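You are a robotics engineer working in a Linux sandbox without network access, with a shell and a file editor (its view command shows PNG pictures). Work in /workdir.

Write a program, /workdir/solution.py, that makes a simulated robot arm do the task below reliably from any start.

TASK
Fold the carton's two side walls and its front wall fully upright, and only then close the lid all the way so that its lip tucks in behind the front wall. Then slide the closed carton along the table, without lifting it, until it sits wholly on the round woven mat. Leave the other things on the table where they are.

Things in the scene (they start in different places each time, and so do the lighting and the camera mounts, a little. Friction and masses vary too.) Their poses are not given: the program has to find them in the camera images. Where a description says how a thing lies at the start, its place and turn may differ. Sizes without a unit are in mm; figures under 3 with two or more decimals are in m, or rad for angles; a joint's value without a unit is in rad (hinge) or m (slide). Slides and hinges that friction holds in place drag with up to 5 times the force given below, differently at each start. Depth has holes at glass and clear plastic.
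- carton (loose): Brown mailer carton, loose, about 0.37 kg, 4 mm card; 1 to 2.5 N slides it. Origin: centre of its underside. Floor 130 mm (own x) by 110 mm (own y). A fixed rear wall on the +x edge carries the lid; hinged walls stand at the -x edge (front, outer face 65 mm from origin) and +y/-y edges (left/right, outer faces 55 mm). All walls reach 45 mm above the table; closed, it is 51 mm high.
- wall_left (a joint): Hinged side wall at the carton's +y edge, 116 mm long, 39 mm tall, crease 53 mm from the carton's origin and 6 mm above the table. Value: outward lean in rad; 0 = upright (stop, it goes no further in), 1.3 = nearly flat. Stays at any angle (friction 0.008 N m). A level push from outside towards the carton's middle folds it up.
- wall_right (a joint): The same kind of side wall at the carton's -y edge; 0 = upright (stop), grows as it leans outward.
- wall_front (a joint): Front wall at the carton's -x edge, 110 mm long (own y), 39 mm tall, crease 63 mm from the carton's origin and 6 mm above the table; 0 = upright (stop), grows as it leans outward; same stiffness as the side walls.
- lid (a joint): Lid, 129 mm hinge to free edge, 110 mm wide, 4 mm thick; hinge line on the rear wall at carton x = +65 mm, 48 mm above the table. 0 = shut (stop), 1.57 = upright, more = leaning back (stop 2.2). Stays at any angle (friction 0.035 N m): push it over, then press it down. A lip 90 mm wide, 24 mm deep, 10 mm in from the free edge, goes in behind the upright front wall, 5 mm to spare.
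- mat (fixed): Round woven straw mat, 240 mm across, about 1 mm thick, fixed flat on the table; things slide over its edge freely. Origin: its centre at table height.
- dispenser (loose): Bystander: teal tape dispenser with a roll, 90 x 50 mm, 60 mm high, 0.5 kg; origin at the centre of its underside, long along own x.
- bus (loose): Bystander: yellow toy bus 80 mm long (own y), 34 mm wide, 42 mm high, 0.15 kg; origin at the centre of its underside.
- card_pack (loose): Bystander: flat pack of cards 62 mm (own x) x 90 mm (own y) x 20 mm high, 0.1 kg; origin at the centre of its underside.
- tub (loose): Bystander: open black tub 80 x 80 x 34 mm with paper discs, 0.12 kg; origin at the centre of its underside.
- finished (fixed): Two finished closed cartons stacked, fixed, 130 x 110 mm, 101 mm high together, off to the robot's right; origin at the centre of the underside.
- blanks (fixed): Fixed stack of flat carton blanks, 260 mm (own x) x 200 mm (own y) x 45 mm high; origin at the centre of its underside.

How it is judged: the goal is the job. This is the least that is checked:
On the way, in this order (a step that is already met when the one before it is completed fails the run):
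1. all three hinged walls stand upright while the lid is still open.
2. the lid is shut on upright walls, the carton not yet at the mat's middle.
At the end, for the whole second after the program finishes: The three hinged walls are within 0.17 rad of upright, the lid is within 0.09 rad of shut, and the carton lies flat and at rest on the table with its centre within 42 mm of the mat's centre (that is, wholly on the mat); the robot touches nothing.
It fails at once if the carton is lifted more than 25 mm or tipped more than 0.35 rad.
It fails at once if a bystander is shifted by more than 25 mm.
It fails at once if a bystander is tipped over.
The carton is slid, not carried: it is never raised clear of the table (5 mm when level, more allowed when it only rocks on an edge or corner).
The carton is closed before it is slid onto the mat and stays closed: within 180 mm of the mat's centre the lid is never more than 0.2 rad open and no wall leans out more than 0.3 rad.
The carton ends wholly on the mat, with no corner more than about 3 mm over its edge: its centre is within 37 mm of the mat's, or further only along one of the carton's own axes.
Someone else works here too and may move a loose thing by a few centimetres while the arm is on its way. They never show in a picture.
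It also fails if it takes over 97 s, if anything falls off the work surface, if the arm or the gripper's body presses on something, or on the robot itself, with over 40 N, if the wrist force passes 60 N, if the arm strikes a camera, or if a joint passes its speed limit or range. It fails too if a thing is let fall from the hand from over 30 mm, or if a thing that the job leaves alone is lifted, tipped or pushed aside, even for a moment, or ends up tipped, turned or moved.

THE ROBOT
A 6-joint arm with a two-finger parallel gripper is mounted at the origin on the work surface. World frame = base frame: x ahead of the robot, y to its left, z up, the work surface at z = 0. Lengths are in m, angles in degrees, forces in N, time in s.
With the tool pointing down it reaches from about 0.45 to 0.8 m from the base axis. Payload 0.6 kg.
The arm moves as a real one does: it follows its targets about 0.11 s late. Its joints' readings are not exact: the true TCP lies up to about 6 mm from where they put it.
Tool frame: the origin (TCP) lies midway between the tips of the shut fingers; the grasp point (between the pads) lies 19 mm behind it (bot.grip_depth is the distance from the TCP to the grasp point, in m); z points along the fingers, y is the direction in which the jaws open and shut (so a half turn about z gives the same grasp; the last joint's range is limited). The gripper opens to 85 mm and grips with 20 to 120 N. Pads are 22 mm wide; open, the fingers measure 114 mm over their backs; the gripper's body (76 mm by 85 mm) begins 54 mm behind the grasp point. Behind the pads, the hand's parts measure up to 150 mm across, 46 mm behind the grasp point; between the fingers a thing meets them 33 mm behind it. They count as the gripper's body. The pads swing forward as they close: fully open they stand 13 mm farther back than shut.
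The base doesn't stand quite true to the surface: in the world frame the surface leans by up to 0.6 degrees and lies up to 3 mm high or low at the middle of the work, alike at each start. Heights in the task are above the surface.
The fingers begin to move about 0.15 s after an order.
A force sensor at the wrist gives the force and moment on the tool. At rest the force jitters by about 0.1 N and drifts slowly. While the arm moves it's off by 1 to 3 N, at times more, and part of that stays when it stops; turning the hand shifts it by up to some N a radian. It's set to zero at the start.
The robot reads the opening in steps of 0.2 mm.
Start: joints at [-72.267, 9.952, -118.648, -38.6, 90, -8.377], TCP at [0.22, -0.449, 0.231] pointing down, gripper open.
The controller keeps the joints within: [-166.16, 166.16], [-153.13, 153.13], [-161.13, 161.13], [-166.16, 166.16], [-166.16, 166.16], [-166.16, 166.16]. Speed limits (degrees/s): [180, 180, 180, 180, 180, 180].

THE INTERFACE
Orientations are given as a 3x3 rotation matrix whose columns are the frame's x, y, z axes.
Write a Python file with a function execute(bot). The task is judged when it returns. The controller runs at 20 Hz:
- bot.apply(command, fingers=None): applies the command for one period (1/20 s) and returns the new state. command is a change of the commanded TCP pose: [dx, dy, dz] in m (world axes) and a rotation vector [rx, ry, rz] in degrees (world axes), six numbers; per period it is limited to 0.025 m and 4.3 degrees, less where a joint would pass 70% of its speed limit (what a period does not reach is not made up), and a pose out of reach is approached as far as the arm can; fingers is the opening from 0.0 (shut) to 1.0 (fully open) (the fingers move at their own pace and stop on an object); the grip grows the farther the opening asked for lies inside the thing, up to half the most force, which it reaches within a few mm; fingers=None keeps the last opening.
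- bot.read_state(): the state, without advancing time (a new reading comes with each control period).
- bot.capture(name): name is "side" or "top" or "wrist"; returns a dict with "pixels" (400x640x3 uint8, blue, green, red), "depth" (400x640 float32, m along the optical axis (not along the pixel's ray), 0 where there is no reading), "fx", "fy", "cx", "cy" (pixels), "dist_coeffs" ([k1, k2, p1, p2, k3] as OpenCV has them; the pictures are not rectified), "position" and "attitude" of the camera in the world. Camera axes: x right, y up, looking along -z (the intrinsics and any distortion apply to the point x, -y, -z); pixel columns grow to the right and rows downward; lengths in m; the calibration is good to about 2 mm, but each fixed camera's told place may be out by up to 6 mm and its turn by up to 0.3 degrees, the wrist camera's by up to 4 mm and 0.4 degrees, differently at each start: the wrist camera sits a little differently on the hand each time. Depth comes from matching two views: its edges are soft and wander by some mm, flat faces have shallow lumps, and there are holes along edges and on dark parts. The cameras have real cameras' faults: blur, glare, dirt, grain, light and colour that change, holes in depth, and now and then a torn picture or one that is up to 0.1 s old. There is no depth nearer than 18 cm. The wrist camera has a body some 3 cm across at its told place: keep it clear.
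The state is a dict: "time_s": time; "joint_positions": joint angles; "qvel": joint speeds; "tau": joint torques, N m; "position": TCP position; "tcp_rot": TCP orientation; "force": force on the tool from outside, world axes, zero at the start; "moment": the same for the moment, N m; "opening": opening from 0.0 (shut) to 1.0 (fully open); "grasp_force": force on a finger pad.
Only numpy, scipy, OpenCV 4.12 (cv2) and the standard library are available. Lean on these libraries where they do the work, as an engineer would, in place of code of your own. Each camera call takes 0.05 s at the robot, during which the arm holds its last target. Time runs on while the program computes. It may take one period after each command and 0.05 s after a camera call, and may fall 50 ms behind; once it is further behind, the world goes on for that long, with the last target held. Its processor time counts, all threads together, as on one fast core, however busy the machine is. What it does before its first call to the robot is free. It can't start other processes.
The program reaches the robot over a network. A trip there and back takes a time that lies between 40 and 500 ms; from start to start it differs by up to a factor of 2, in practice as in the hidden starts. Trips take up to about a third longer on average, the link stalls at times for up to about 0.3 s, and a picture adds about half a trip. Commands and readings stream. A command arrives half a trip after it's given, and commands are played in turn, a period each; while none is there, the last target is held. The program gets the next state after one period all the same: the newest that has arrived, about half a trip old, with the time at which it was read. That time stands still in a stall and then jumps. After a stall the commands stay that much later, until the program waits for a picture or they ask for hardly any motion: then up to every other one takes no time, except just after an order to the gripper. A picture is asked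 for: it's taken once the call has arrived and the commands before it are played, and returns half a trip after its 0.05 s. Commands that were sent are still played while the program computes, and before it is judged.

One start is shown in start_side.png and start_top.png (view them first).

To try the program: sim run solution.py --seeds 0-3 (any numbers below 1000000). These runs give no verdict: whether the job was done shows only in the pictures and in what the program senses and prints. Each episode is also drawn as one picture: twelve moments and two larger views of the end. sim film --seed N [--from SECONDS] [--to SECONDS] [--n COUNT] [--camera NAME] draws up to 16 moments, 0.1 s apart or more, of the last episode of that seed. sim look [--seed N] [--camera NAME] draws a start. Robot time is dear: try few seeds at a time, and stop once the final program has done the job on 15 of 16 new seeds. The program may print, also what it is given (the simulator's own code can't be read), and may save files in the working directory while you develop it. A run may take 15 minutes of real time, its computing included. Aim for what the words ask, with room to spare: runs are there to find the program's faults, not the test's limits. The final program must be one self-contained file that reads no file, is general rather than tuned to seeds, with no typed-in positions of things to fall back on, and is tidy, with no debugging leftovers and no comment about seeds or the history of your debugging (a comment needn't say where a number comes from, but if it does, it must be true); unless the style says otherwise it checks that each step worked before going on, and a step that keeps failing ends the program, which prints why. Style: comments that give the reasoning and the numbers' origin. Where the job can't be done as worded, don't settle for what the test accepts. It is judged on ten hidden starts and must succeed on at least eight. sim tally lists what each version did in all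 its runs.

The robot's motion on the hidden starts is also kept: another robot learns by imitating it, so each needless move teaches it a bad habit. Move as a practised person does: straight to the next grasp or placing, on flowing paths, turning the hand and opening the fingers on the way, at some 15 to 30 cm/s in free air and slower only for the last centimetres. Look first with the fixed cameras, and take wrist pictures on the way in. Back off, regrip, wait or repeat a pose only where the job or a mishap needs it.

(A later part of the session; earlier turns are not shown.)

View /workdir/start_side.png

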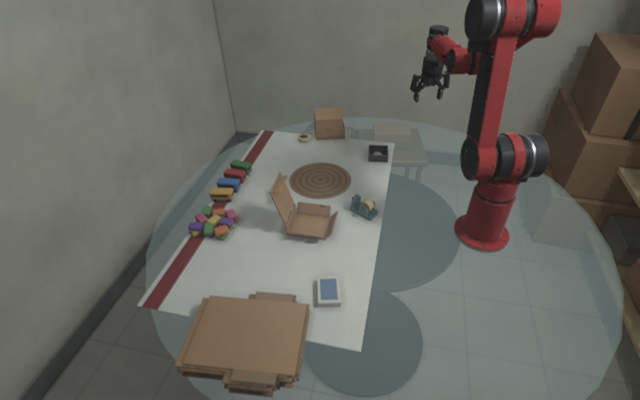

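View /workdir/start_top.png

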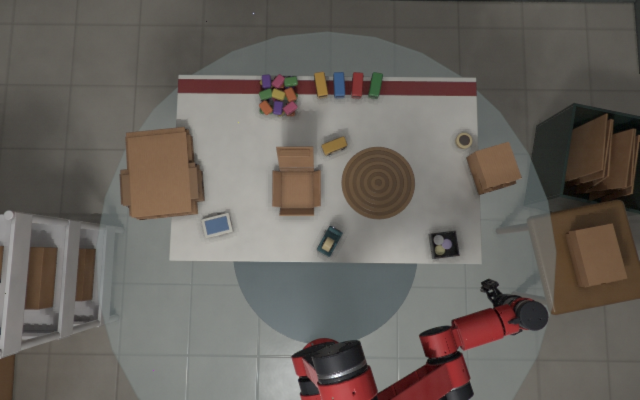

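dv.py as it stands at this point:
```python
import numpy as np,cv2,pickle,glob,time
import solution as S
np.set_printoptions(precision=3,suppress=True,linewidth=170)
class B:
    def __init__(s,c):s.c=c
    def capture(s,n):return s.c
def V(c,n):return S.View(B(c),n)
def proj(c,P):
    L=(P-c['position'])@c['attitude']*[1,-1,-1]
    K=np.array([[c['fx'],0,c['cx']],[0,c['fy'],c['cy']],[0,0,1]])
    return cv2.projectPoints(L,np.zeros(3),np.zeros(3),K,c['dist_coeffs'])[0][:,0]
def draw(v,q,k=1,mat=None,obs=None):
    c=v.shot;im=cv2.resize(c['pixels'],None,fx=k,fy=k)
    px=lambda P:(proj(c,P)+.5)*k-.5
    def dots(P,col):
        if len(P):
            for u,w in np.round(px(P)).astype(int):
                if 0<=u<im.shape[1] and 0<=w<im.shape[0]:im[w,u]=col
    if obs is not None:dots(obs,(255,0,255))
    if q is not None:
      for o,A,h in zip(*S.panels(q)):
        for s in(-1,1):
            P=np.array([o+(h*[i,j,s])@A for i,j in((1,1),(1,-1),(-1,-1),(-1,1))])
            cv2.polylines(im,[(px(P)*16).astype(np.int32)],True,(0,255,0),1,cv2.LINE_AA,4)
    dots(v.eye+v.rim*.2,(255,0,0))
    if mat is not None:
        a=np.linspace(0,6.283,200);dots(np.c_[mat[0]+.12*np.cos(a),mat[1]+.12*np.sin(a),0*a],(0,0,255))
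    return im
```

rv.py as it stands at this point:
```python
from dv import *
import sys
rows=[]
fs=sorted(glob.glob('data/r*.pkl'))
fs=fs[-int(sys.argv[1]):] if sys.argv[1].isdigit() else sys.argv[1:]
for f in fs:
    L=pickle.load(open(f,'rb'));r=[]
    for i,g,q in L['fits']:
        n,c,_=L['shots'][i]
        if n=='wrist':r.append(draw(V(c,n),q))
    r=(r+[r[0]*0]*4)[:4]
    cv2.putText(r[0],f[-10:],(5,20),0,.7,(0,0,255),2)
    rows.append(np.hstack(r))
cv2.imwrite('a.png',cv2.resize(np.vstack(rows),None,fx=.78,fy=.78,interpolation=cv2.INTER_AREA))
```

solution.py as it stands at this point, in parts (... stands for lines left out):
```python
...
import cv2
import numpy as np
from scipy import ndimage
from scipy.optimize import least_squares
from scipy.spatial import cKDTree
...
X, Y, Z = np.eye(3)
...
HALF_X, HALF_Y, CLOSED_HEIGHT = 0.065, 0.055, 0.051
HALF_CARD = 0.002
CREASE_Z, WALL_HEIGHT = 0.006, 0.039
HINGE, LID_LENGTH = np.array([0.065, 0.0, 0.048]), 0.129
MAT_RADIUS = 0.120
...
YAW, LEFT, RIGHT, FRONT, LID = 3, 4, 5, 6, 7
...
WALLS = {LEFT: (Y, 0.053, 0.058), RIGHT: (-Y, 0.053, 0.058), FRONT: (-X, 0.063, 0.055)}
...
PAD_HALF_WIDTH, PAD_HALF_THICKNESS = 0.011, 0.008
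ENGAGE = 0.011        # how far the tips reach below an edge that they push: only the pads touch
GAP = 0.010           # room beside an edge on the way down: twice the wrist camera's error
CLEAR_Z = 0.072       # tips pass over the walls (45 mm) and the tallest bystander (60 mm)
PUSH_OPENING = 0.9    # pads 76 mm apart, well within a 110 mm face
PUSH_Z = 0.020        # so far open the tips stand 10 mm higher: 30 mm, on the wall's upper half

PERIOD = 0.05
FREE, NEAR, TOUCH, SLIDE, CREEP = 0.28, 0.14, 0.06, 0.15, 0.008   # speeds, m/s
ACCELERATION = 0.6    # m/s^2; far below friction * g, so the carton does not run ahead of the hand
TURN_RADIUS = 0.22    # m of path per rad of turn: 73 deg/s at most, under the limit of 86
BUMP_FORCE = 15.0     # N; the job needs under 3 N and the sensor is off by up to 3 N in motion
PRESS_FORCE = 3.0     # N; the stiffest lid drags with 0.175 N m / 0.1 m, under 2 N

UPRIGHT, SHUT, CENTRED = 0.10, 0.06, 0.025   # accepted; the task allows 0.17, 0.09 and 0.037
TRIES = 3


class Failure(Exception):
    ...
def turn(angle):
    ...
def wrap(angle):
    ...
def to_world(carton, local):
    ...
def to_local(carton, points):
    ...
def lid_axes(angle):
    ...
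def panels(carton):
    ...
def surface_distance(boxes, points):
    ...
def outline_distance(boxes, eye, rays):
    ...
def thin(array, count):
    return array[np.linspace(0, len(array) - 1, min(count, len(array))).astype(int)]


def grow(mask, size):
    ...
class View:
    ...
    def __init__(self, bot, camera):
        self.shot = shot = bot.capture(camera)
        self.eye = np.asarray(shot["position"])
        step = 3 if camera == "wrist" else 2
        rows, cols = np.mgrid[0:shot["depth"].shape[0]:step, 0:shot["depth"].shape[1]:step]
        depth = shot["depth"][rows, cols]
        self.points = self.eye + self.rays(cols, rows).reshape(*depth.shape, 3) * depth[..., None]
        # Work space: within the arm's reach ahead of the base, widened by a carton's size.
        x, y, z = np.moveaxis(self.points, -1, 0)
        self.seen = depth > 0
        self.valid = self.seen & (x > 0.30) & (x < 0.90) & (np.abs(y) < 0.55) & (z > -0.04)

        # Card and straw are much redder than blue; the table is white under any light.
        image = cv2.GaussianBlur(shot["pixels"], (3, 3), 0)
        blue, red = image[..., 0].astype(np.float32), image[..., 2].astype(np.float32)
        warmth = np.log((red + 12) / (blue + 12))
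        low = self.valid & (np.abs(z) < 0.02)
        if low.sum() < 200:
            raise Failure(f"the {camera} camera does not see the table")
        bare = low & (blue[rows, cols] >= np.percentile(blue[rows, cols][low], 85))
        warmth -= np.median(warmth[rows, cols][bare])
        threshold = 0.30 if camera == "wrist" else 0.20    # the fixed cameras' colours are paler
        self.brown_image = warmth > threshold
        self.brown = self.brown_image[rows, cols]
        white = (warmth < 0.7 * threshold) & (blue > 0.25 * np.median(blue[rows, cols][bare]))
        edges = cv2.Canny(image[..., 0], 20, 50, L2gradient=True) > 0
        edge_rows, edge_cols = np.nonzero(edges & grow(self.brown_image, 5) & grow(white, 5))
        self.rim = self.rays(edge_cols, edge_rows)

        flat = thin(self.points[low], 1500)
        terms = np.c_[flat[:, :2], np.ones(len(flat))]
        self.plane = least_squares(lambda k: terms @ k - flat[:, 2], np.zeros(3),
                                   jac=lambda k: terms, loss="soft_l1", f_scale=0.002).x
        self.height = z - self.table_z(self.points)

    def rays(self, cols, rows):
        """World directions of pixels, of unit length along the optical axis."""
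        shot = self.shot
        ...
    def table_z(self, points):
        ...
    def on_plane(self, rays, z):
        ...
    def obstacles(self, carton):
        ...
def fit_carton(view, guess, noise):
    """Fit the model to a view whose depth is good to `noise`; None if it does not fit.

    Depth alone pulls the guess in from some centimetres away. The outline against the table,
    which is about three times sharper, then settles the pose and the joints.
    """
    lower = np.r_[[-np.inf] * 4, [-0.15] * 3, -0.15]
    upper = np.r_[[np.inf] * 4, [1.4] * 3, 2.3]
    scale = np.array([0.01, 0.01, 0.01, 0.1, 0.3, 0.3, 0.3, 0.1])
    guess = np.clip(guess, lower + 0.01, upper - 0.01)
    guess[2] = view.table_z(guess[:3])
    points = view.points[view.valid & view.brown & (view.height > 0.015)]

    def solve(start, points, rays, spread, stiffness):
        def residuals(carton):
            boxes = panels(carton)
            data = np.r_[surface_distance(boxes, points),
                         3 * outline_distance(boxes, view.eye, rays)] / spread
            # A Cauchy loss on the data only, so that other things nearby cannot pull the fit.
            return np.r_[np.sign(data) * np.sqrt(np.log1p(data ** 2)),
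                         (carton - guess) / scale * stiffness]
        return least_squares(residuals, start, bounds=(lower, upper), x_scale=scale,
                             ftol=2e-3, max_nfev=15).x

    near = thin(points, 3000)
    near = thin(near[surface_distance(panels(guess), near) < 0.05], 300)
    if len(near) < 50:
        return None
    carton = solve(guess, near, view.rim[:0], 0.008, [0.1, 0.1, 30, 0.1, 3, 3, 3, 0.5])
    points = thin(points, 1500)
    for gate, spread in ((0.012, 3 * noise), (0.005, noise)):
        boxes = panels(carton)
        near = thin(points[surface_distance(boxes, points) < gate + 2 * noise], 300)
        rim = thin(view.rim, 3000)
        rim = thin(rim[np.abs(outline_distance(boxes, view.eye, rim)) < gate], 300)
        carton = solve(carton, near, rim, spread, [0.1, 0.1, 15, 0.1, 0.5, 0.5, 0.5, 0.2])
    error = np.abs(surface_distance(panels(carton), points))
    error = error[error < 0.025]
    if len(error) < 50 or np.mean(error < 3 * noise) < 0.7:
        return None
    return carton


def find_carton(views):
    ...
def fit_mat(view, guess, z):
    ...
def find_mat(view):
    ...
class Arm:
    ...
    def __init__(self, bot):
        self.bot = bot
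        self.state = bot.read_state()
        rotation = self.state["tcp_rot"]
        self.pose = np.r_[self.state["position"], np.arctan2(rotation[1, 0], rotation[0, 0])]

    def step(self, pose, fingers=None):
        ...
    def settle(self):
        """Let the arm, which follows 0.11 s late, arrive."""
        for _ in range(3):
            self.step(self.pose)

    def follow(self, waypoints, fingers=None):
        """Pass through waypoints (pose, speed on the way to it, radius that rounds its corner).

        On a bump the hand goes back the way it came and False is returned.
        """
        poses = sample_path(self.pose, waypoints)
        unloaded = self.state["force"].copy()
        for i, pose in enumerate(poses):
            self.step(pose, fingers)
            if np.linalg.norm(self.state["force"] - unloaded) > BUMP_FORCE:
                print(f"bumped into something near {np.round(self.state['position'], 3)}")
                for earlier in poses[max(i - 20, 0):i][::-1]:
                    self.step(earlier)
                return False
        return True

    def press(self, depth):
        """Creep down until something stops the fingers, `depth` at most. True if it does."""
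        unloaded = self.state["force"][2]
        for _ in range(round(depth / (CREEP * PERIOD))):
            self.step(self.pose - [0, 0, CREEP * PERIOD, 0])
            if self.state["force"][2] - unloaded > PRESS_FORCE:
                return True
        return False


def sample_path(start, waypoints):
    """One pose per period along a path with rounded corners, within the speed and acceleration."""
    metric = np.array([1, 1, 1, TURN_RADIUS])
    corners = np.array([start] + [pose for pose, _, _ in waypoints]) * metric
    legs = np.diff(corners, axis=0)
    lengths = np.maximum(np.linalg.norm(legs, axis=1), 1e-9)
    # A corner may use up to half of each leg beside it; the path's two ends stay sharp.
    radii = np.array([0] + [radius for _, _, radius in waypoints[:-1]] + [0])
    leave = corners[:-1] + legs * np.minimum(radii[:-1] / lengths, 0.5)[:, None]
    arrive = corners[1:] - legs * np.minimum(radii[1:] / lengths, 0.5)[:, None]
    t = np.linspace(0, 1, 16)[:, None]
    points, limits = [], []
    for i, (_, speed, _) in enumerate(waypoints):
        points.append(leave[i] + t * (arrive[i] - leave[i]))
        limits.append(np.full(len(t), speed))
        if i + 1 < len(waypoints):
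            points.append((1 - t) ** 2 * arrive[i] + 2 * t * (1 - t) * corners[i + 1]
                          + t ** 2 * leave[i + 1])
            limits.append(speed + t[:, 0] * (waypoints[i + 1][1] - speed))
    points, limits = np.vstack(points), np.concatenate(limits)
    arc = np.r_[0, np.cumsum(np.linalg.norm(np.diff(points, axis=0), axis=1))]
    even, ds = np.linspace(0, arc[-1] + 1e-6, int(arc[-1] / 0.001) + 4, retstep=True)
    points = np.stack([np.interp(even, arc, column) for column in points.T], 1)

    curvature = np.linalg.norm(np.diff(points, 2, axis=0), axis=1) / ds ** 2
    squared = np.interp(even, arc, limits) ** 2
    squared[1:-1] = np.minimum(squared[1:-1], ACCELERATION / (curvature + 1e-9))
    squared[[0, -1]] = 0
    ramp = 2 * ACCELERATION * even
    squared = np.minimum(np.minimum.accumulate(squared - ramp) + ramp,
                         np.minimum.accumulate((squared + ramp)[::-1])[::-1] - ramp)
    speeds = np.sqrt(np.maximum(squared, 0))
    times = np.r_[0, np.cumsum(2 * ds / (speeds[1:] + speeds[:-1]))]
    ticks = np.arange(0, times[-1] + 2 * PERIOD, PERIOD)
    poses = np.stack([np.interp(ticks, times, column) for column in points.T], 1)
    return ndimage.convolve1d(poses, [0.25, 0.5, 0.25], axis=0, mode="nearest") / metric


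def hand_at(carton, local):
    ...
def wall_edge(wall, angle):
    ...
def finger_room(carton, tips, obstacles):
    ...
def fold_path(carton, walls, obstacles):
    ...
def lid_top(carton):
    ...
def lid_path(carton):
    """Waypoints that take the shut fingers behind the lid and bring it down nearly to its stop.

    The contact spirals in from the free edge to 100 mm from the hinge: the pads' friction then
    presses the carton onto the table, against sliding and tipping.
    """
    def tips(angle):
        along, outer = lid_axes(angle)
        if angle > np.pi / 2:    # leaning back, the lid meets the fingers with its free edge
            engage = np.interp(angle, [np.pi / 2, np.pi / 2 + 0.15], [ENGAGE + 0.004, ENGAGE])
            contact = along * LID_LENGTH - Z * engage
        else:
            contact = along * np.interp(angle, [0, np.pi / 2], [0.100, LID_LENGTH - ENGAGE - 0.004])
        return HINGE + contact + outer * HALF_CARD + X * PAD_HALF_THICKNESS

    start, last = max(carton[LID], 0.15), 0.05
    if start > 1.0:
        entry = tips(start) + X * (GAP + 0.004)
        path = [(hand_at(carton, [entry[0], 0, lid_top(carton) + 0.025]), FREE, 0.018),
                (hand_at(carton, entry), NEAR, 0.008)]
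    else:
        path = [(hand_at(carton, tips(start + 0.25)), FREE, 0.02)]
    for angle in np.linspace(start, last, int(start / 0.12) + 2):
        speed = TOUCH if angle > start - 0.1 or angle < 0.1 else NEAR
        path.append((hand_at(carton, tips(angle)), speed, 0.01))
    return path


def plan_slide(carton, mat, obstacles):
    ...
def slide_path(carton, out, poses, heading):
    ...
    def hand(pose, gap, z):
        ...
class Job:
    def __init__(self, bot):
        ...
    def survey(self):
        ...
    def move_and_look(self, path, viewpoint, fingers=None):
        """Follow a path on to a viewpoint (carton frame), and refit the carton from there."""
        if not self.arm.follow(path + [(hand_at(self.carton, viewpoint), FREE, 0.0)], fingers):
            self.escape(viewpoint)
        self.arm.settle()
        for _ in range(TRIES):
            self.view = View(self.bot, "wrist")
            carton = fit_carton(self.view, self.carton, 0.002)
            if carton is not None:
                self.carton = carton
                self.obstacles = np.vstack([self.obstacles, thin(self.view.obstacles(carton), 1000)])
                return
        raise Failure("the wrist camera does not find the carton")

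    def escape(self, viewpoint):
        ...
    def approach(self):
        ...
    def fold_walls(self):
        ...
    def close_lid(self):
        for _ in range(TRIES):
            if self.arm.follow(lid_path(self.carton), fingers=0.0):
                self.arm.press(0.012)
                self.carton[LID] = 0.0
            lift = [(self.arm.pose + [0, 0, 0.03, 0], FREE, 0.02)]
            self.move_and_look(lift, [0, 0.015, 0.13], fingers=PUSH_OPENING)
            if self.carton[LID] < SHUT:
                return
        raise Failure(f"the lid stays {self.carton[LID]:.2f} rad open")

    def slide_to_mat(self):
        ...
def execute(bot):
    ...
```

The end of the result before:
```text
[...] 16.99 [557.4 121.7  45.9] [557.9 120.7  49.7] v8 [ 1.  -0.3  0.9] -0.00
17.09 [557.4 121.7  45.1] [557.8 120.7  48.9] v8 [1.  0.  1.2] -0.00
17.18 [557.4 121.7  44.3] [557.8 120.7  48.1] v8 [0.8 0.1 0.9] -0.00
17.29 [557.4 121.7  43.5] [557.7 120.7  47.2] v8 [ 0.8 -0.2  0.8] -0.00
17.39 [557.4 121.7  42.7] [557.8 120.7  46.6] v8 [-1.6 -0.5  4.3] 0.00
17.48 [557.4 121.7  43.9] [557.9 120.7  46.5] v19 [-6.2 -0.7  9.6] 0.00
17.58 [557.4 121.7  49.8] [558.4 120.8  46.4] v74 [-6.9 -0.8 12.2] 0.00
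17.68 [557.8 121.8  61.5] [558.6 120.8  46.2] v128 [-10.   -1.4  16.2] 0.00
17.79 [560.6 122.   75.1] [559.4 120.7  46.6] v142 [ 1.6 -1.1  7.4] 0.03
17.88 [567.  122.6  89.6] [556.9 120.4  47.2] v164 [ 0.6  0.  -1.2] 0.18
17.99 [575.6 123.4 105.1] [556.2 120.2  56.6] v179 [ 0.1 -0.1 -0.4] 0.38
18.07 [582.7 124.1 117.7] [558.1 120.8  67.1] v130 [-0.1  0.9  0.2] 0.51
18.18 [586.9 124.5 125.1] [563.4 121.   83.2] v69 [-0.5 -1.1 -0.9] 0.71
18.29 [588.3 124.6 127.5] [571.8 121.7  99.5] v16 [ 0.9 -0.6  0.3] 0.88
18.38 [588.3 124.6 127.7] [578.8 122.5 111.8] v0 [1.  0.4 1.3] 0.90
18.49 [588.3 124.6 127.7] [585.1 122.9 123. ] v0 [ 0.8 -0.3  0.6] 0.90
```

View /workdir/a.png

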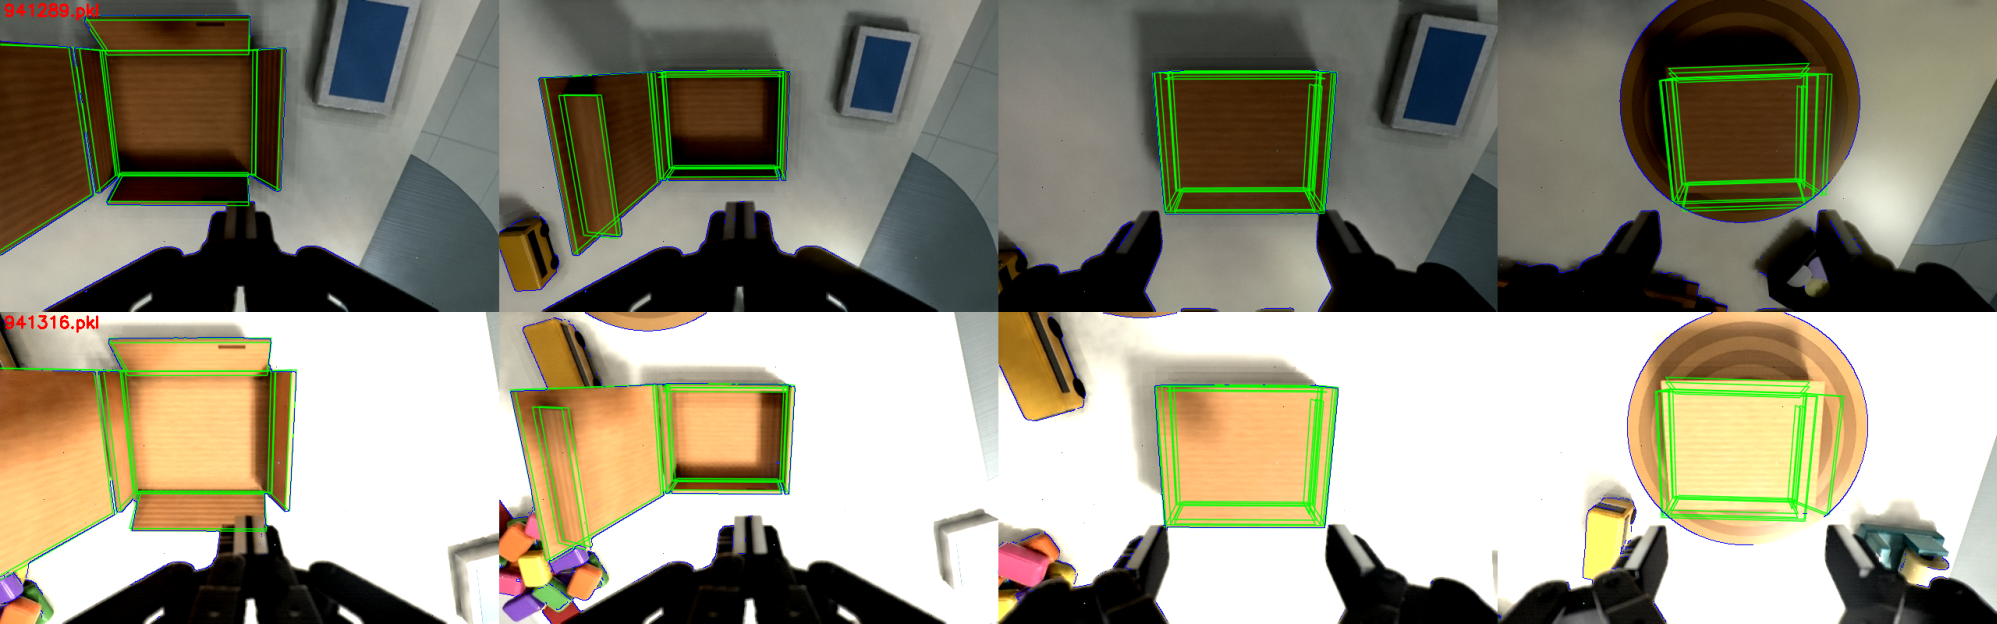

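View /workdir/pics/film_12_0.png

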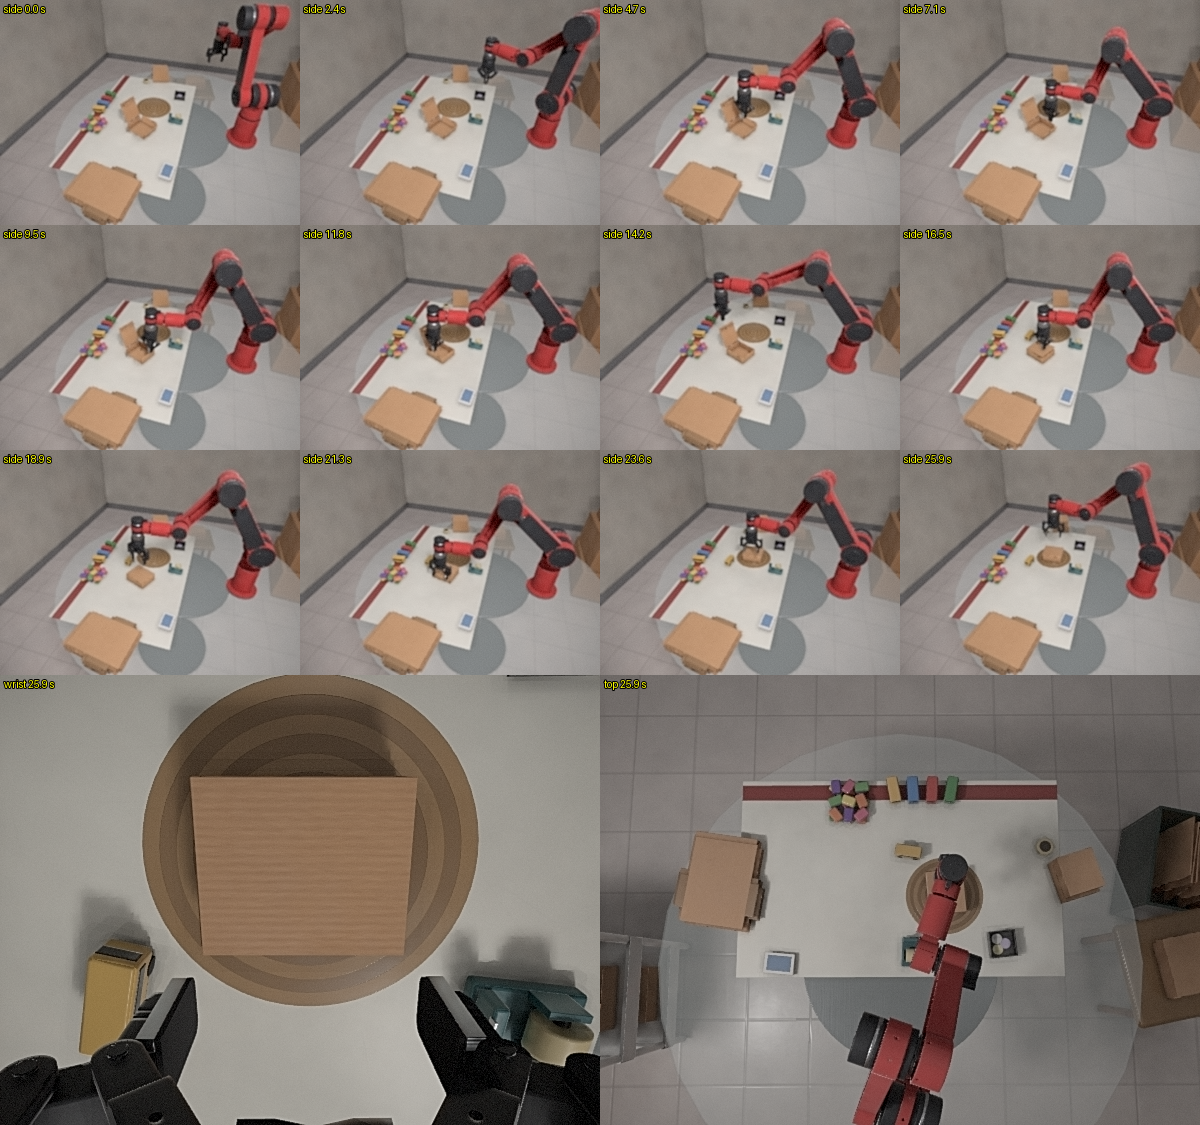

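```bash
cd /workdir; python3 - <<'E'
s=open('solution.py').read()
def rep(a,b):
    global s
    assert s.count(a)==1,a
    s=s.replace(a,b)
rep('''        edge_rows, edge_cols = np.nonzero(edges & grow(self.brown_image, 5) & grow(white, 5))
        self.rim = self.rays(edge_cols, edge_rows)
''','''        edge_rows, edge_cols = np.nonzero(edges & grow(self.brown_image, 5) & grow(white, 5))
        self.rim = self.rays(edge_cols, edge_rows)
''')
rep('''        self.height = z - self.table_z(self.points)
''','''        self.height = z - self.table_z(self.points)
        # The mat has the carton's colour, but only the carton's rim borders on something raised.
        raised = grow(~self.seen & self.brown | self.seen & (self.height > 0.012), 3)
        self.outline = self.rim[raised[edge_rows // step, edge_cols // step]]
''')
rep("        self.brown_image = warmth > threshold\n","        self.brown_image = (warmth > threshold) & (red > blue + 4)\n")
rep("view.rim[:0], 0.008, [0.1, 0.1, 30, 0.1, 3, 3, 3, 0.5])","view.outline[:0], 0.008, [0.1, 0.1, 30, 0.1, *[held + 3] * 3, 0.5])")
rep("        rim = thin(view.rim, 3000)\n","        rim = thin(view.outline, 3000)\n")
rep("[0.1, 0.1, 15, 0.1, 0.5, 0.5, 0.5, 0.2]","[0.1, 0.1, 15, 0.1, *[held + 0.5] * 3, 0.2]")
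rep('''    points = view.points[view.valid & view.brown & (view.height > 0.015)]
''','''    held = 100 if guess[LID] < 0.3 else 0    # a shut lid hides the walls: they stay as guessed
    points = view.points[view.valid & view.brown & (view.height > 0.015)]
''')
rep('''        self.pose = np.r_[self.state["position"], np.arctan2(rotation[1, 0], rotation[0, 0])]
''','''        self.pose = np.r_[self.state["position"], np.arctan2(rotation[1, 0], rotation[0, 0])]
        self.unloaded = self.state["force"]
''')
rep('''            self.step(self.pose)

''','''            self.step(self.pose)

    def rezero(self):
        """At rest in free air: take up the force sensor's drift and any motion not carried out."""
        self.state = self.bot.read_state()
        self.unloaded = self.state["force"]
        if np.linalg.norm(self.state["position"] - self.pose[:3]) > 0.004:
            self.pose = np.r_[self.state["position"], self.pose[3]]

''')
rep('''        unloaded = self.state["force"].copy()
''','')
rep('''            if np.linalg.norm(self.state["force"] - unloaded) > BUMP_FORCE:
''','''            # Readings come late: those from the path's start may still show an earlier contact.
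            under_way = np.linalg.norm(self.state["position"] - poses[0, :3]) > 0.01
            if under_way and np.linalg.norm(self.state["force"] - self.unloaded) > BUMP_FORCE:
''')
a=s.index("    def press(self");b=s.index("def sample_path")
s=s[:a]+'''    def press(self, depth):
        """Creep down until something stops the fingers, `depth` at most.

        Contact was measured at about 5 N per mm, so a target kept within 2.5 mm of the newest
        reading bounds the force however slow the link is.
        """
        floor, deadline = self.pose[2] - depth, self.state["time_s"] + 4.0
        while (self.state["force"][2] - self.unloaded[2] < PRESS_FORCE
               and self.pose[2] > floor and self.state["time_s"] < deadline):
            lowest = min(self.state["position"][2] - 0.0025, self.pose[2])
            self.step(np.r_[self.pose[:2], max(self.pose[2] - CREEP * PERIOD, lowest), self.pose[3]])


'''+s[b:]
rep("0.15, 0.008   # speeds","0.15, 0.012   # speeds")
rep("BUMP_FORCE = 15.0 ","BUMP_FORCE = 20.0 ")
rep("PRESS_FORCE = 3.0 ","PRESS_FORCE = 4.0 ")
rep("max(carton[LID], 0.15), 0.05","max(carton[LID], 0.15), 0.005")
rep("self.arm.press(0.012)","self.arm.press(0.008)")
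rep('''            self.view = View(self.bot, "wrist")
''','''            self.view = View(self.bot, "wrist")
            self.arm.rezero()
''')
open('solution.py','w').write(s)
E
cat > refit.py <<'E'
from dv import *
import sys
fs=sorted(glob.glob('data/r*.pkl'))[-int(sys.argv[1]):];ims=[]
for f in fs:
    L=pickle.load(open(f,'rb'));print(f)
    for i,g,q in L['fits']:
        n,c,_=L['shots'][i]
        if n=='wrist':
            v=V(c,n);r=S.fit_carton(v,g.copy(),.002);print(q,r)
    ims.append(draw(v,r)[:320,120:520])
ims+=[ims[0]*0]*(-len(ims)%4)
cv2.imwrite('a.png',np.vstack([np.hstack(ims[i:i+4]) for i in range(0,len(ims),4)]))
E
python3 refit.py 2; python3 - <<'E'
import pickle,glob,numpy as np
from scipy.optimize import least_squares
np.set_printoptions(precision=4,suppress=True)
St=[s for f in glob.glob('/workdir/data/r*.pkl') for c,_,s in pickle.load(open(f,'rb'))['log']]
print([(s['time_s'],s['position']) for s in St[:6]])
J=np.radians([s['joint_positions'] for s in St]);P=np.array([s['position'] for s in St])
r=P[:,0]*np.cos(J[:,0])+P[:,1]*np.sin(J[:,0])
A=np.c_[np.sin(J[:,1]),np.sin(J[:,1]-J[:,2]),np.cos(J[:,1]-J[:,2]),np.ones(len(J))]
k=np.linalg.lstsq(A,r,rcond=None)[0];print(k,np.abs(A@k-r).max())
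A=np.c_[np.cos(J[:,1]),np.cos(J[:,1]-J[:,2]),np.ones(len(J))]
k=np.linalg.lstsq(A,P[:,2],rcond=None)[0];print(k,np.abs(A@k-P[:,2]).max(),np.degrees(J).min(0),np.degrees(J).max(0))
E
```

View /workdir/a.png

```text
data/r1799217941289.pkl
[ 0.531 -0.269 -0.001  0.274  0.31   0.608  0.526  1.75 ] [ 0.531 -0.269 -0.001  0.274  0.31   0.608  0.526  1.75 ]
[ 0.543 -0.267 -0.     0.277 -0.013 -0.022  0.026  1.735] [ 0.543 -0.267 -0.     0.277 -0.014 -0.021  0.024  1.735]
[ 0.541 -0.268 -0.001  0.279  0.082 -0.016  0.038  0.002] [ 0.541 -0.268 -0.001  0.279 -0.013 -0.022  0.028 -0.003]
[ 0.543  0.216 -0.005  0.312  0.306  0.243  0.329  0.006] [ 0.539  0.208 -0.005  0.275  0.083 -0.016  0.038  0.007]
data/r1799217941316.pkl
[ 0.572  0.111 -0.003 -0.406  0.587  0.606  0.289  1.91 ] [ 0.573  0.112 -0.004 -0.404  0.551  0.636  0.303  1.956]
[ 0.582  0.111 -0.002 -0.412 -0.013 -0.057  0.028  1.935] [ 0.582  0.111 -0.002 -0.413 -0.013 -0.056  0.024  1.94 ]
[ 0.58   0.112 -0.003 -0.42  -0.013  0.017  0.029 -0.003] [ 0.58   0.112 -0.003 -0.42  -0.013 -0.057  0.028 -0.003]
[ 0.577 -0.121 -0.001  0.049 -0.032  0.288  0.731 -0.004] [ 0.578 -0.128 -0.001  0.061 -0.013  0.017  0.029 -0.001]
[(0.5583, array([ 0.2193, -0.4481,  0.2302])), (0.6, array([ 0.2193, -0.4481,  0.2302])), (0.675, array([ 0.2193, -0.4481,  0.2302])), (0.7167, array([ 0.2193, -0.4481,  0.2302])), (0.7667, array([ 0.2193, -0.4481,  0.2302])), (0.8083, array([ 0.2192, -0.448 ,  0.2303]))]
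[ 0.3564  0.2886 -0.0032  0.2056] 0.0020318480901249103
[0.3568 0.2861 0.0584] 0.0018263007472182624 [ -72.2692   -4.9616 -138.3961  -79.7729   89.8901   -8.3769] [ 15.393   54.9142 -75.3555 -27.2708  90.1396 125.6967]
```

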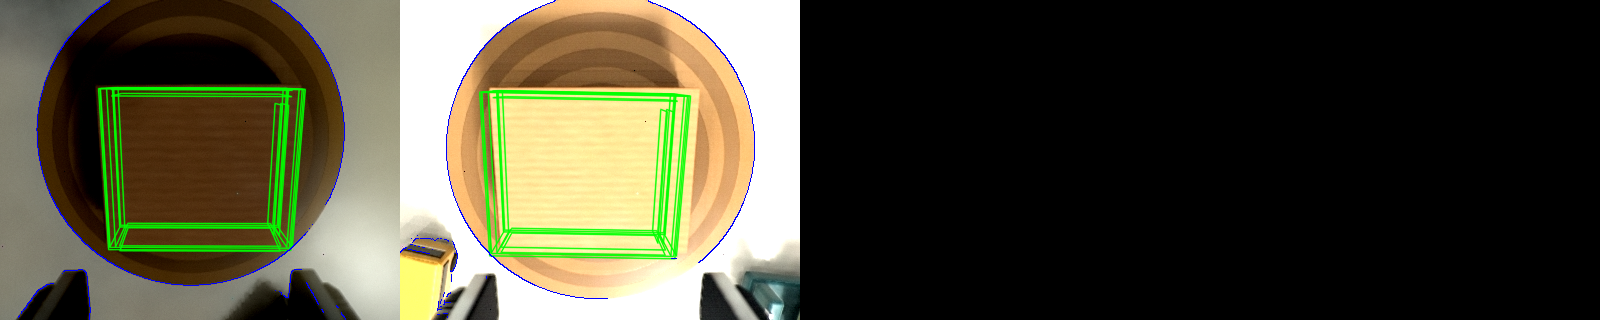

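```bash
cd /workdir; python3 - <<'E'
s=open('solution.py').read()
def rep(a,b):
    global s
    assert s.count(a)==1,a
    s=s.replace(a,b)
rep('''        self.unloaded = self.state["force"]
        if np.linalg.norm(self.state["position"] - self.pose[:3]) > 0.004:
''','''        if np.abs(self.state["qvel"]).max() < 1.5:    # not a stale reading from on the way
            self.unloaded = self.state["force"]
''')
rep("    return array[np.linspace(0, len(array) - 1, min(count, len(array))).astype(int)]","    return array[np.random.default_rng(0).permutation(len(array))[:count]]")
open('solution.py','w').write(s)
E
cat >> hook.py <<'E'
_rz=Arm.rezero
def _rezero(s):
    p=s.pose.copy();_rz(s);print('  rezero',np.round((s.state['position']-p[:3])*1000,1),'%.1f'%np.abs(s.state['qvel']).max(),s.state['force'])
Arm.rezero=_rezero
E
cat solution.py hook.py > dbg.py; sim run dbg.py --seeds 2-7; python3 rv.py 6
```

View /workdir/a.png

```text
seed 2: ran (25.81 s, 0.11 s of it while the program computed)
  peaks (forces smoothed over 0.04 s; joint_speed as a share of its limit): {'wrist_N': 9.26, 'joint_speed': 0.32}; upsets: ['carton was moved 19 mm at 4.1 s']
  printed:
    t0.0 [ 0.566  0.239 -0.002 -0.236  0.499  0.683  0.337  1.776] d mm [-10.8  -7.3  -2.1] yaw 0.071
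      mat [ 0.565 -0.149]
      rezero [ 0.5 -1.2  1.6] 0.0 [-0.073 -0.217  0.163]
    t4.7 [ 0.571  0.233 -0.007 -0.236  0.532  0.54   0.365  1.809] d mm [ 6.  -4.5 -7.3] yaw 0.000
      rezero [-0.6  0.2 -1.2] 0.2 [-0.052 -0.082 -0.223]
    t12.8 [ 0.58   0.237 -0.006 -0.25  -0.003  0.048  0.031  1.786] d mm [2.4 3.9 0.8] yaw -0.014
      press None from 0.0440 to 0.0430 read 0.0454
      rezero [-0.6 -0.3 -0.4] 0.8 [-0.112 -0.064 -0.144]
    t17.8 [ 0.578  0.238 -0.007 -0.257 -0.003  0.047  0.035  0.004] d mm [-2.1  0.1 -0.4] yaw -0.007
      rezero [0.3 0.8 0.3] 0.7 [-0.012 -0.412 -0.061]
    t24.1 [ 0.571 -0.14  -0.004  0.126 -0.003  0.047  0.036  0.007] d mm [6.9 7.3 2.8] yaw -0.017
      mat [ 0.552 -0.143]
    done: the closed carton is 19 mm from the mat's centre
    /workdir/data/r1799218084760.pkl
seed 3: ran (24.32 s)
  peaks (forces smoothed over 0.04 s; joint_speed as a share of its limit): {'wrist_N': 13.32, 'joint_speed': 0.31}; upsets: ['carton was moved 25 mm at 1.6 s']
  printed:
    t0.0 [ 0.578 -0.243  0.003  0.197  0.302  0.452  0.544  1.787] d mm [-9.4 -2.5  3.2] yaw 0.022
      mat [0.526 0.141]
      rezero [ 0.6 -1.6  1.7] 0.3 [-0.019 -0.491 -0.211]
    t3.2 [ 0.565 -0.213 -0.001  0.187  0.342  0.457  0.529  1.788] d mm [-7.  32.7 -1.3] yaw -0.010
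      rezero [-0.7  0.2 -1.2] 0.2 [ 0.272 -0.245 -0.338]
    t11.0 [ 0.576 -0.212 -0.     0.193 -0.015  0.017  0.071  1.775] d mm [4.7 0.5 1.3] yaw 0.006
      press None from 0.0504 to 0.0468 read 0.0493
      rezero [-0.4  0.2 -0.4] 0.5 [-0.114 -0.341 -0.471]
    t16.5 [ 0.574 -0.213 -0.002  0.196 -0.015  0.02   0.065  0.011] d mm [-2.4 -0.3 -1.5] yaw 0.003
      rezero [ 0.4 -0.6  0.5] 0.4 [ 0.327  0.061 -0.061]
    t22.8 [ 0.528  0.142 -0.004  0.029 -0.015  0.02   0.065  0.002] d mm [ 1.9  0.3 -2.2] yaw 0.033
      mat [0.522 0.149]
    done: the closed carton is 10 mm from the mat's centre
    /workdir/data/r1799218084922.pkl
seed 4: ran (24.33 s, 0.07 s of it while the program computed)
  peaks (forces smoothed over 0.04 s; joint_speed as a share of its limit): {'wrist_N': 7.39, 'joint_speed': 0.33}
  printed:
    t0.0 [ 0.567  0.097 -0.001 -0.334  0.552  0.641  0.463  1.765] d mm [-10.6  -8.4  -1.2] yaw -0.014
      mat [ 0.551 -0.174]
      rezero [ 0.5 -1.2  1.4] 0.4 [ 0.055  0.446 -0.128]
    t4.3 [ 0.568  0.101 -0.008 -0.326  0.487  0.668  0.497  1.795] d mm [-0.3  3.8 -8.4] yaw 0.008
      rezero [-0.4  0.3 -0.6] 0.2 [0.131 0.324 0.167]
    t12.5 [ 0.579  0.1   -0.006 -0.33  -0.017 -0.031  0.033  1.77 ] d mm [4.6 1.3 2. ] yaw -0.004
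      press None from 0.0441 to 0.0441 read 0.0467
      rezero [-0.3 -0.3 -0.2] 0.4 [ 0.387  0.191 -0.051]
    t17.2 [ 0.576  0.101 -0.008 -0.332 -0.017 -0.031  0.033  0.002] d mm [-2.9 -0.5 -1.4] yaw -0.002
      rezero [0.3 0.5 0.1] 0.2 [ 0.248  0.326 -0.046]
    t22.6 [ 0.541 -0.162 -0.006 -0.296 -0.017 -0.031  0.034  0.003] d mm [-11.8   9.5   2.3] yaw -0.064
      mat [ 0.555 -0.17 ]
    done: the closed carton is 15 mm from the mat's centre
    /workdir/data/r1799218084313.pkl
seed 5: ran (24.77 s, 0.06 s of it while the program computed)
  peaks (forces smoothed over 0.04 s; joint_speed as a share of its limit): {'wrist_N': 11.29, 'joint_speed': 0.36}
  printed:
    t0.0 [ 0.477 -0.256 -0.    -0.225  0.643  0.662  0.332  1.777] d mm [ -5.7 -12.5  -0.1] yaw 0.046
      mat [0.568 0.186]
      rezero [ 0.6 -1.6  1.7] 0.1 [-0.014 -0.379 -0.11 ]
    t3.2 [ 0.476 -0.256 -0.004 -0.227  0.614  0.558  0.395  1.791] d mm [-1.  -0.1 -3.6] yaw -0.002
      rezero [-0.9  0.5 -1.2] 0.7 [ 0.216  0.104 -0.233]
    t11.2 [ 0.483 -0.262 -0.002 -0.213 -0.015  0.024  0.026  1.777] d mm [ 2.7 -2.6  1.4] yaw 0.014
      press None from 0.0483 to 0.0474 read 0.0499
      rezero [-0.3  0.2 -0.5] 0.6 [ 0.304 -0.319 -0.272]
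    t16.2 [ 0.481 -0.262 -0.003 -0.214 -0.015  0.023  0.028  0.001] d mm [-2.3 -0.2 -0.5] yaw -0.001
      rezero [ 0.7 -0.8  0.7] 0.3 [ 0.023 -0.393 -0.023]
    t23.1 [ 0.576  0.187 -0.007 -0.123 -0.015  0.023  0.028  0.002] d mm [ 8.1  2.  -3.9] yaw 0.091
      mat [0.562 0.186]
    done: the closed carton is 14 mm from the mat's centre
    /workdir/data/r1799218084203.pkl
seed 6: ran (26.22 s, 0.12 s of it while the program computed)
  peaks (forces smoothed over 0.04 s; joint_speed as a share of its limit): {'wrist_N': 10.34, 'joint_speed': 0.31}
  printed:
    t0.0 [ 0.644  0.116  0.001 -0.296  0.374  0.274  0.571  1.605] d mm [-11.2  -4.2   0.9] yaw 0.003
      mat [ 0.579 -0.16 ]
      rezero [ 0.6 -1.3  1.6] 0.2 [-0.081 -0.118 -0.028]
    t4.6 [ 0.643  0.123 -0.004 -0.3    0.351  0.326  0.678  1.603] d mm [-2.7  6.  -4. ] yaw -0.004
      rezero [-0.8  0.4 -1.5] 0.6 [-0.177 -0.366 -0.374]
    t12.5 [ 0.652  0.124 -0.001 -0.309 -0.027 -0.03   0.019  1.605] d mm [1.9 2.  3.2] yaw -0.009
      press None from 0.0497 to 0.0438 read 0.0462
      rezero [ 0.  -0.4  0.3] 0.5 [ 0.094 -0.207  0.081]
    t18.8 [ 0.65   0.125 -0.002 -0.312 -0.027 -0.03   0.025 -0.004] d mm [-2.5 -0.2 -1.6] yaw -0.003
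      rezero [ 0.1  0.8 -0.1] 0.5 [-0.164 -0.264  0.001]
    t24.4 [ 0.574 -0.142 -0.001 -0.409 -0.027 -0.03   0.026 -0.   ] d mm [-10.   15.6   1.6] yaw -0.096
      mat [ 0.577 -0.151]
    done: the closed carton is 9 mm from the mat's centre
    /workdir/data/r1799218102611.pkl
seed 7: ran (24.45 s, 0.12 s of it while the program computed)
  peaks (forces smoothed over 0.04 s; joint_speed as a share of its limit): {'wrist_N': 16.48, 'joint_speed': 0.32}
  printed:
    t0.0 [ 0.454 -0.195  0.01  -0.13   0.438  0.377  0.449  1.697] d mm [ -3.3 -11.4  10.4] yaw -0.000
      mat [0.558 0.191]
      rezero [ 1.  -1.7  2.1] 0.5 [-0.009 -0.098  0.265]
    t3.1 [ 0.455 -0.19   0.001 -0.141  0.389  0.429  0.43   1.724] d mm [0.5 5.1 0.7] yaw -0.011
      rezero [-1.1  0.5 -1.2] 0.4 [ 0.168  0.08  -0.076]
    t10.9 [ 0.463 -0.193 -0.002 -0.136 -0.004  0.017  0.02   1.718] d mm [ 2.2  0.9 -2.3] yaw 0.005
      press None from 0.0489 to 0.0471 read 0.0495
      rezero [-0.4  0.1 -0.7] 0.5 [ 0.061 -0.417 -0.407]
    t16.2 [ 0.461 -0.193 -0.    -0.136 -0.004  0.017  0.022  0.002] d mm [-1.9 -0.7  1.5] yaw -0.001
      rezero [ 0.4 -0.7  0.6] 0.5 [ 0.152 -0.38  -0.001]
    t22.8 [ 0.558  0.193 -0.004 -0.32  -0.004  0.017  0.022  0.003] d mm [-0.7  2.  -3.5] yaw 0.017
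      mat [0.555 0.196]
    done: the closed carton is 4 mm from the mat's centre
    /workdir/data/r1799218102103.pkl
seed 2 drawn, picture: /workdir/pics/film_18_2.png
seed 3 drawn, picture: /workdir/pics/film_18_3.png
seed 4 drawn, picture: /workdir/pics/film_18_4.png
seed 5 drawn, picture: /workdir/pics/film_18_5.png
seed 6 drawn, picture: /workdir/pics/film_18_6.png
seed 7 drawn, picture: /workdir/pics/film_18_7.png
6 run
```

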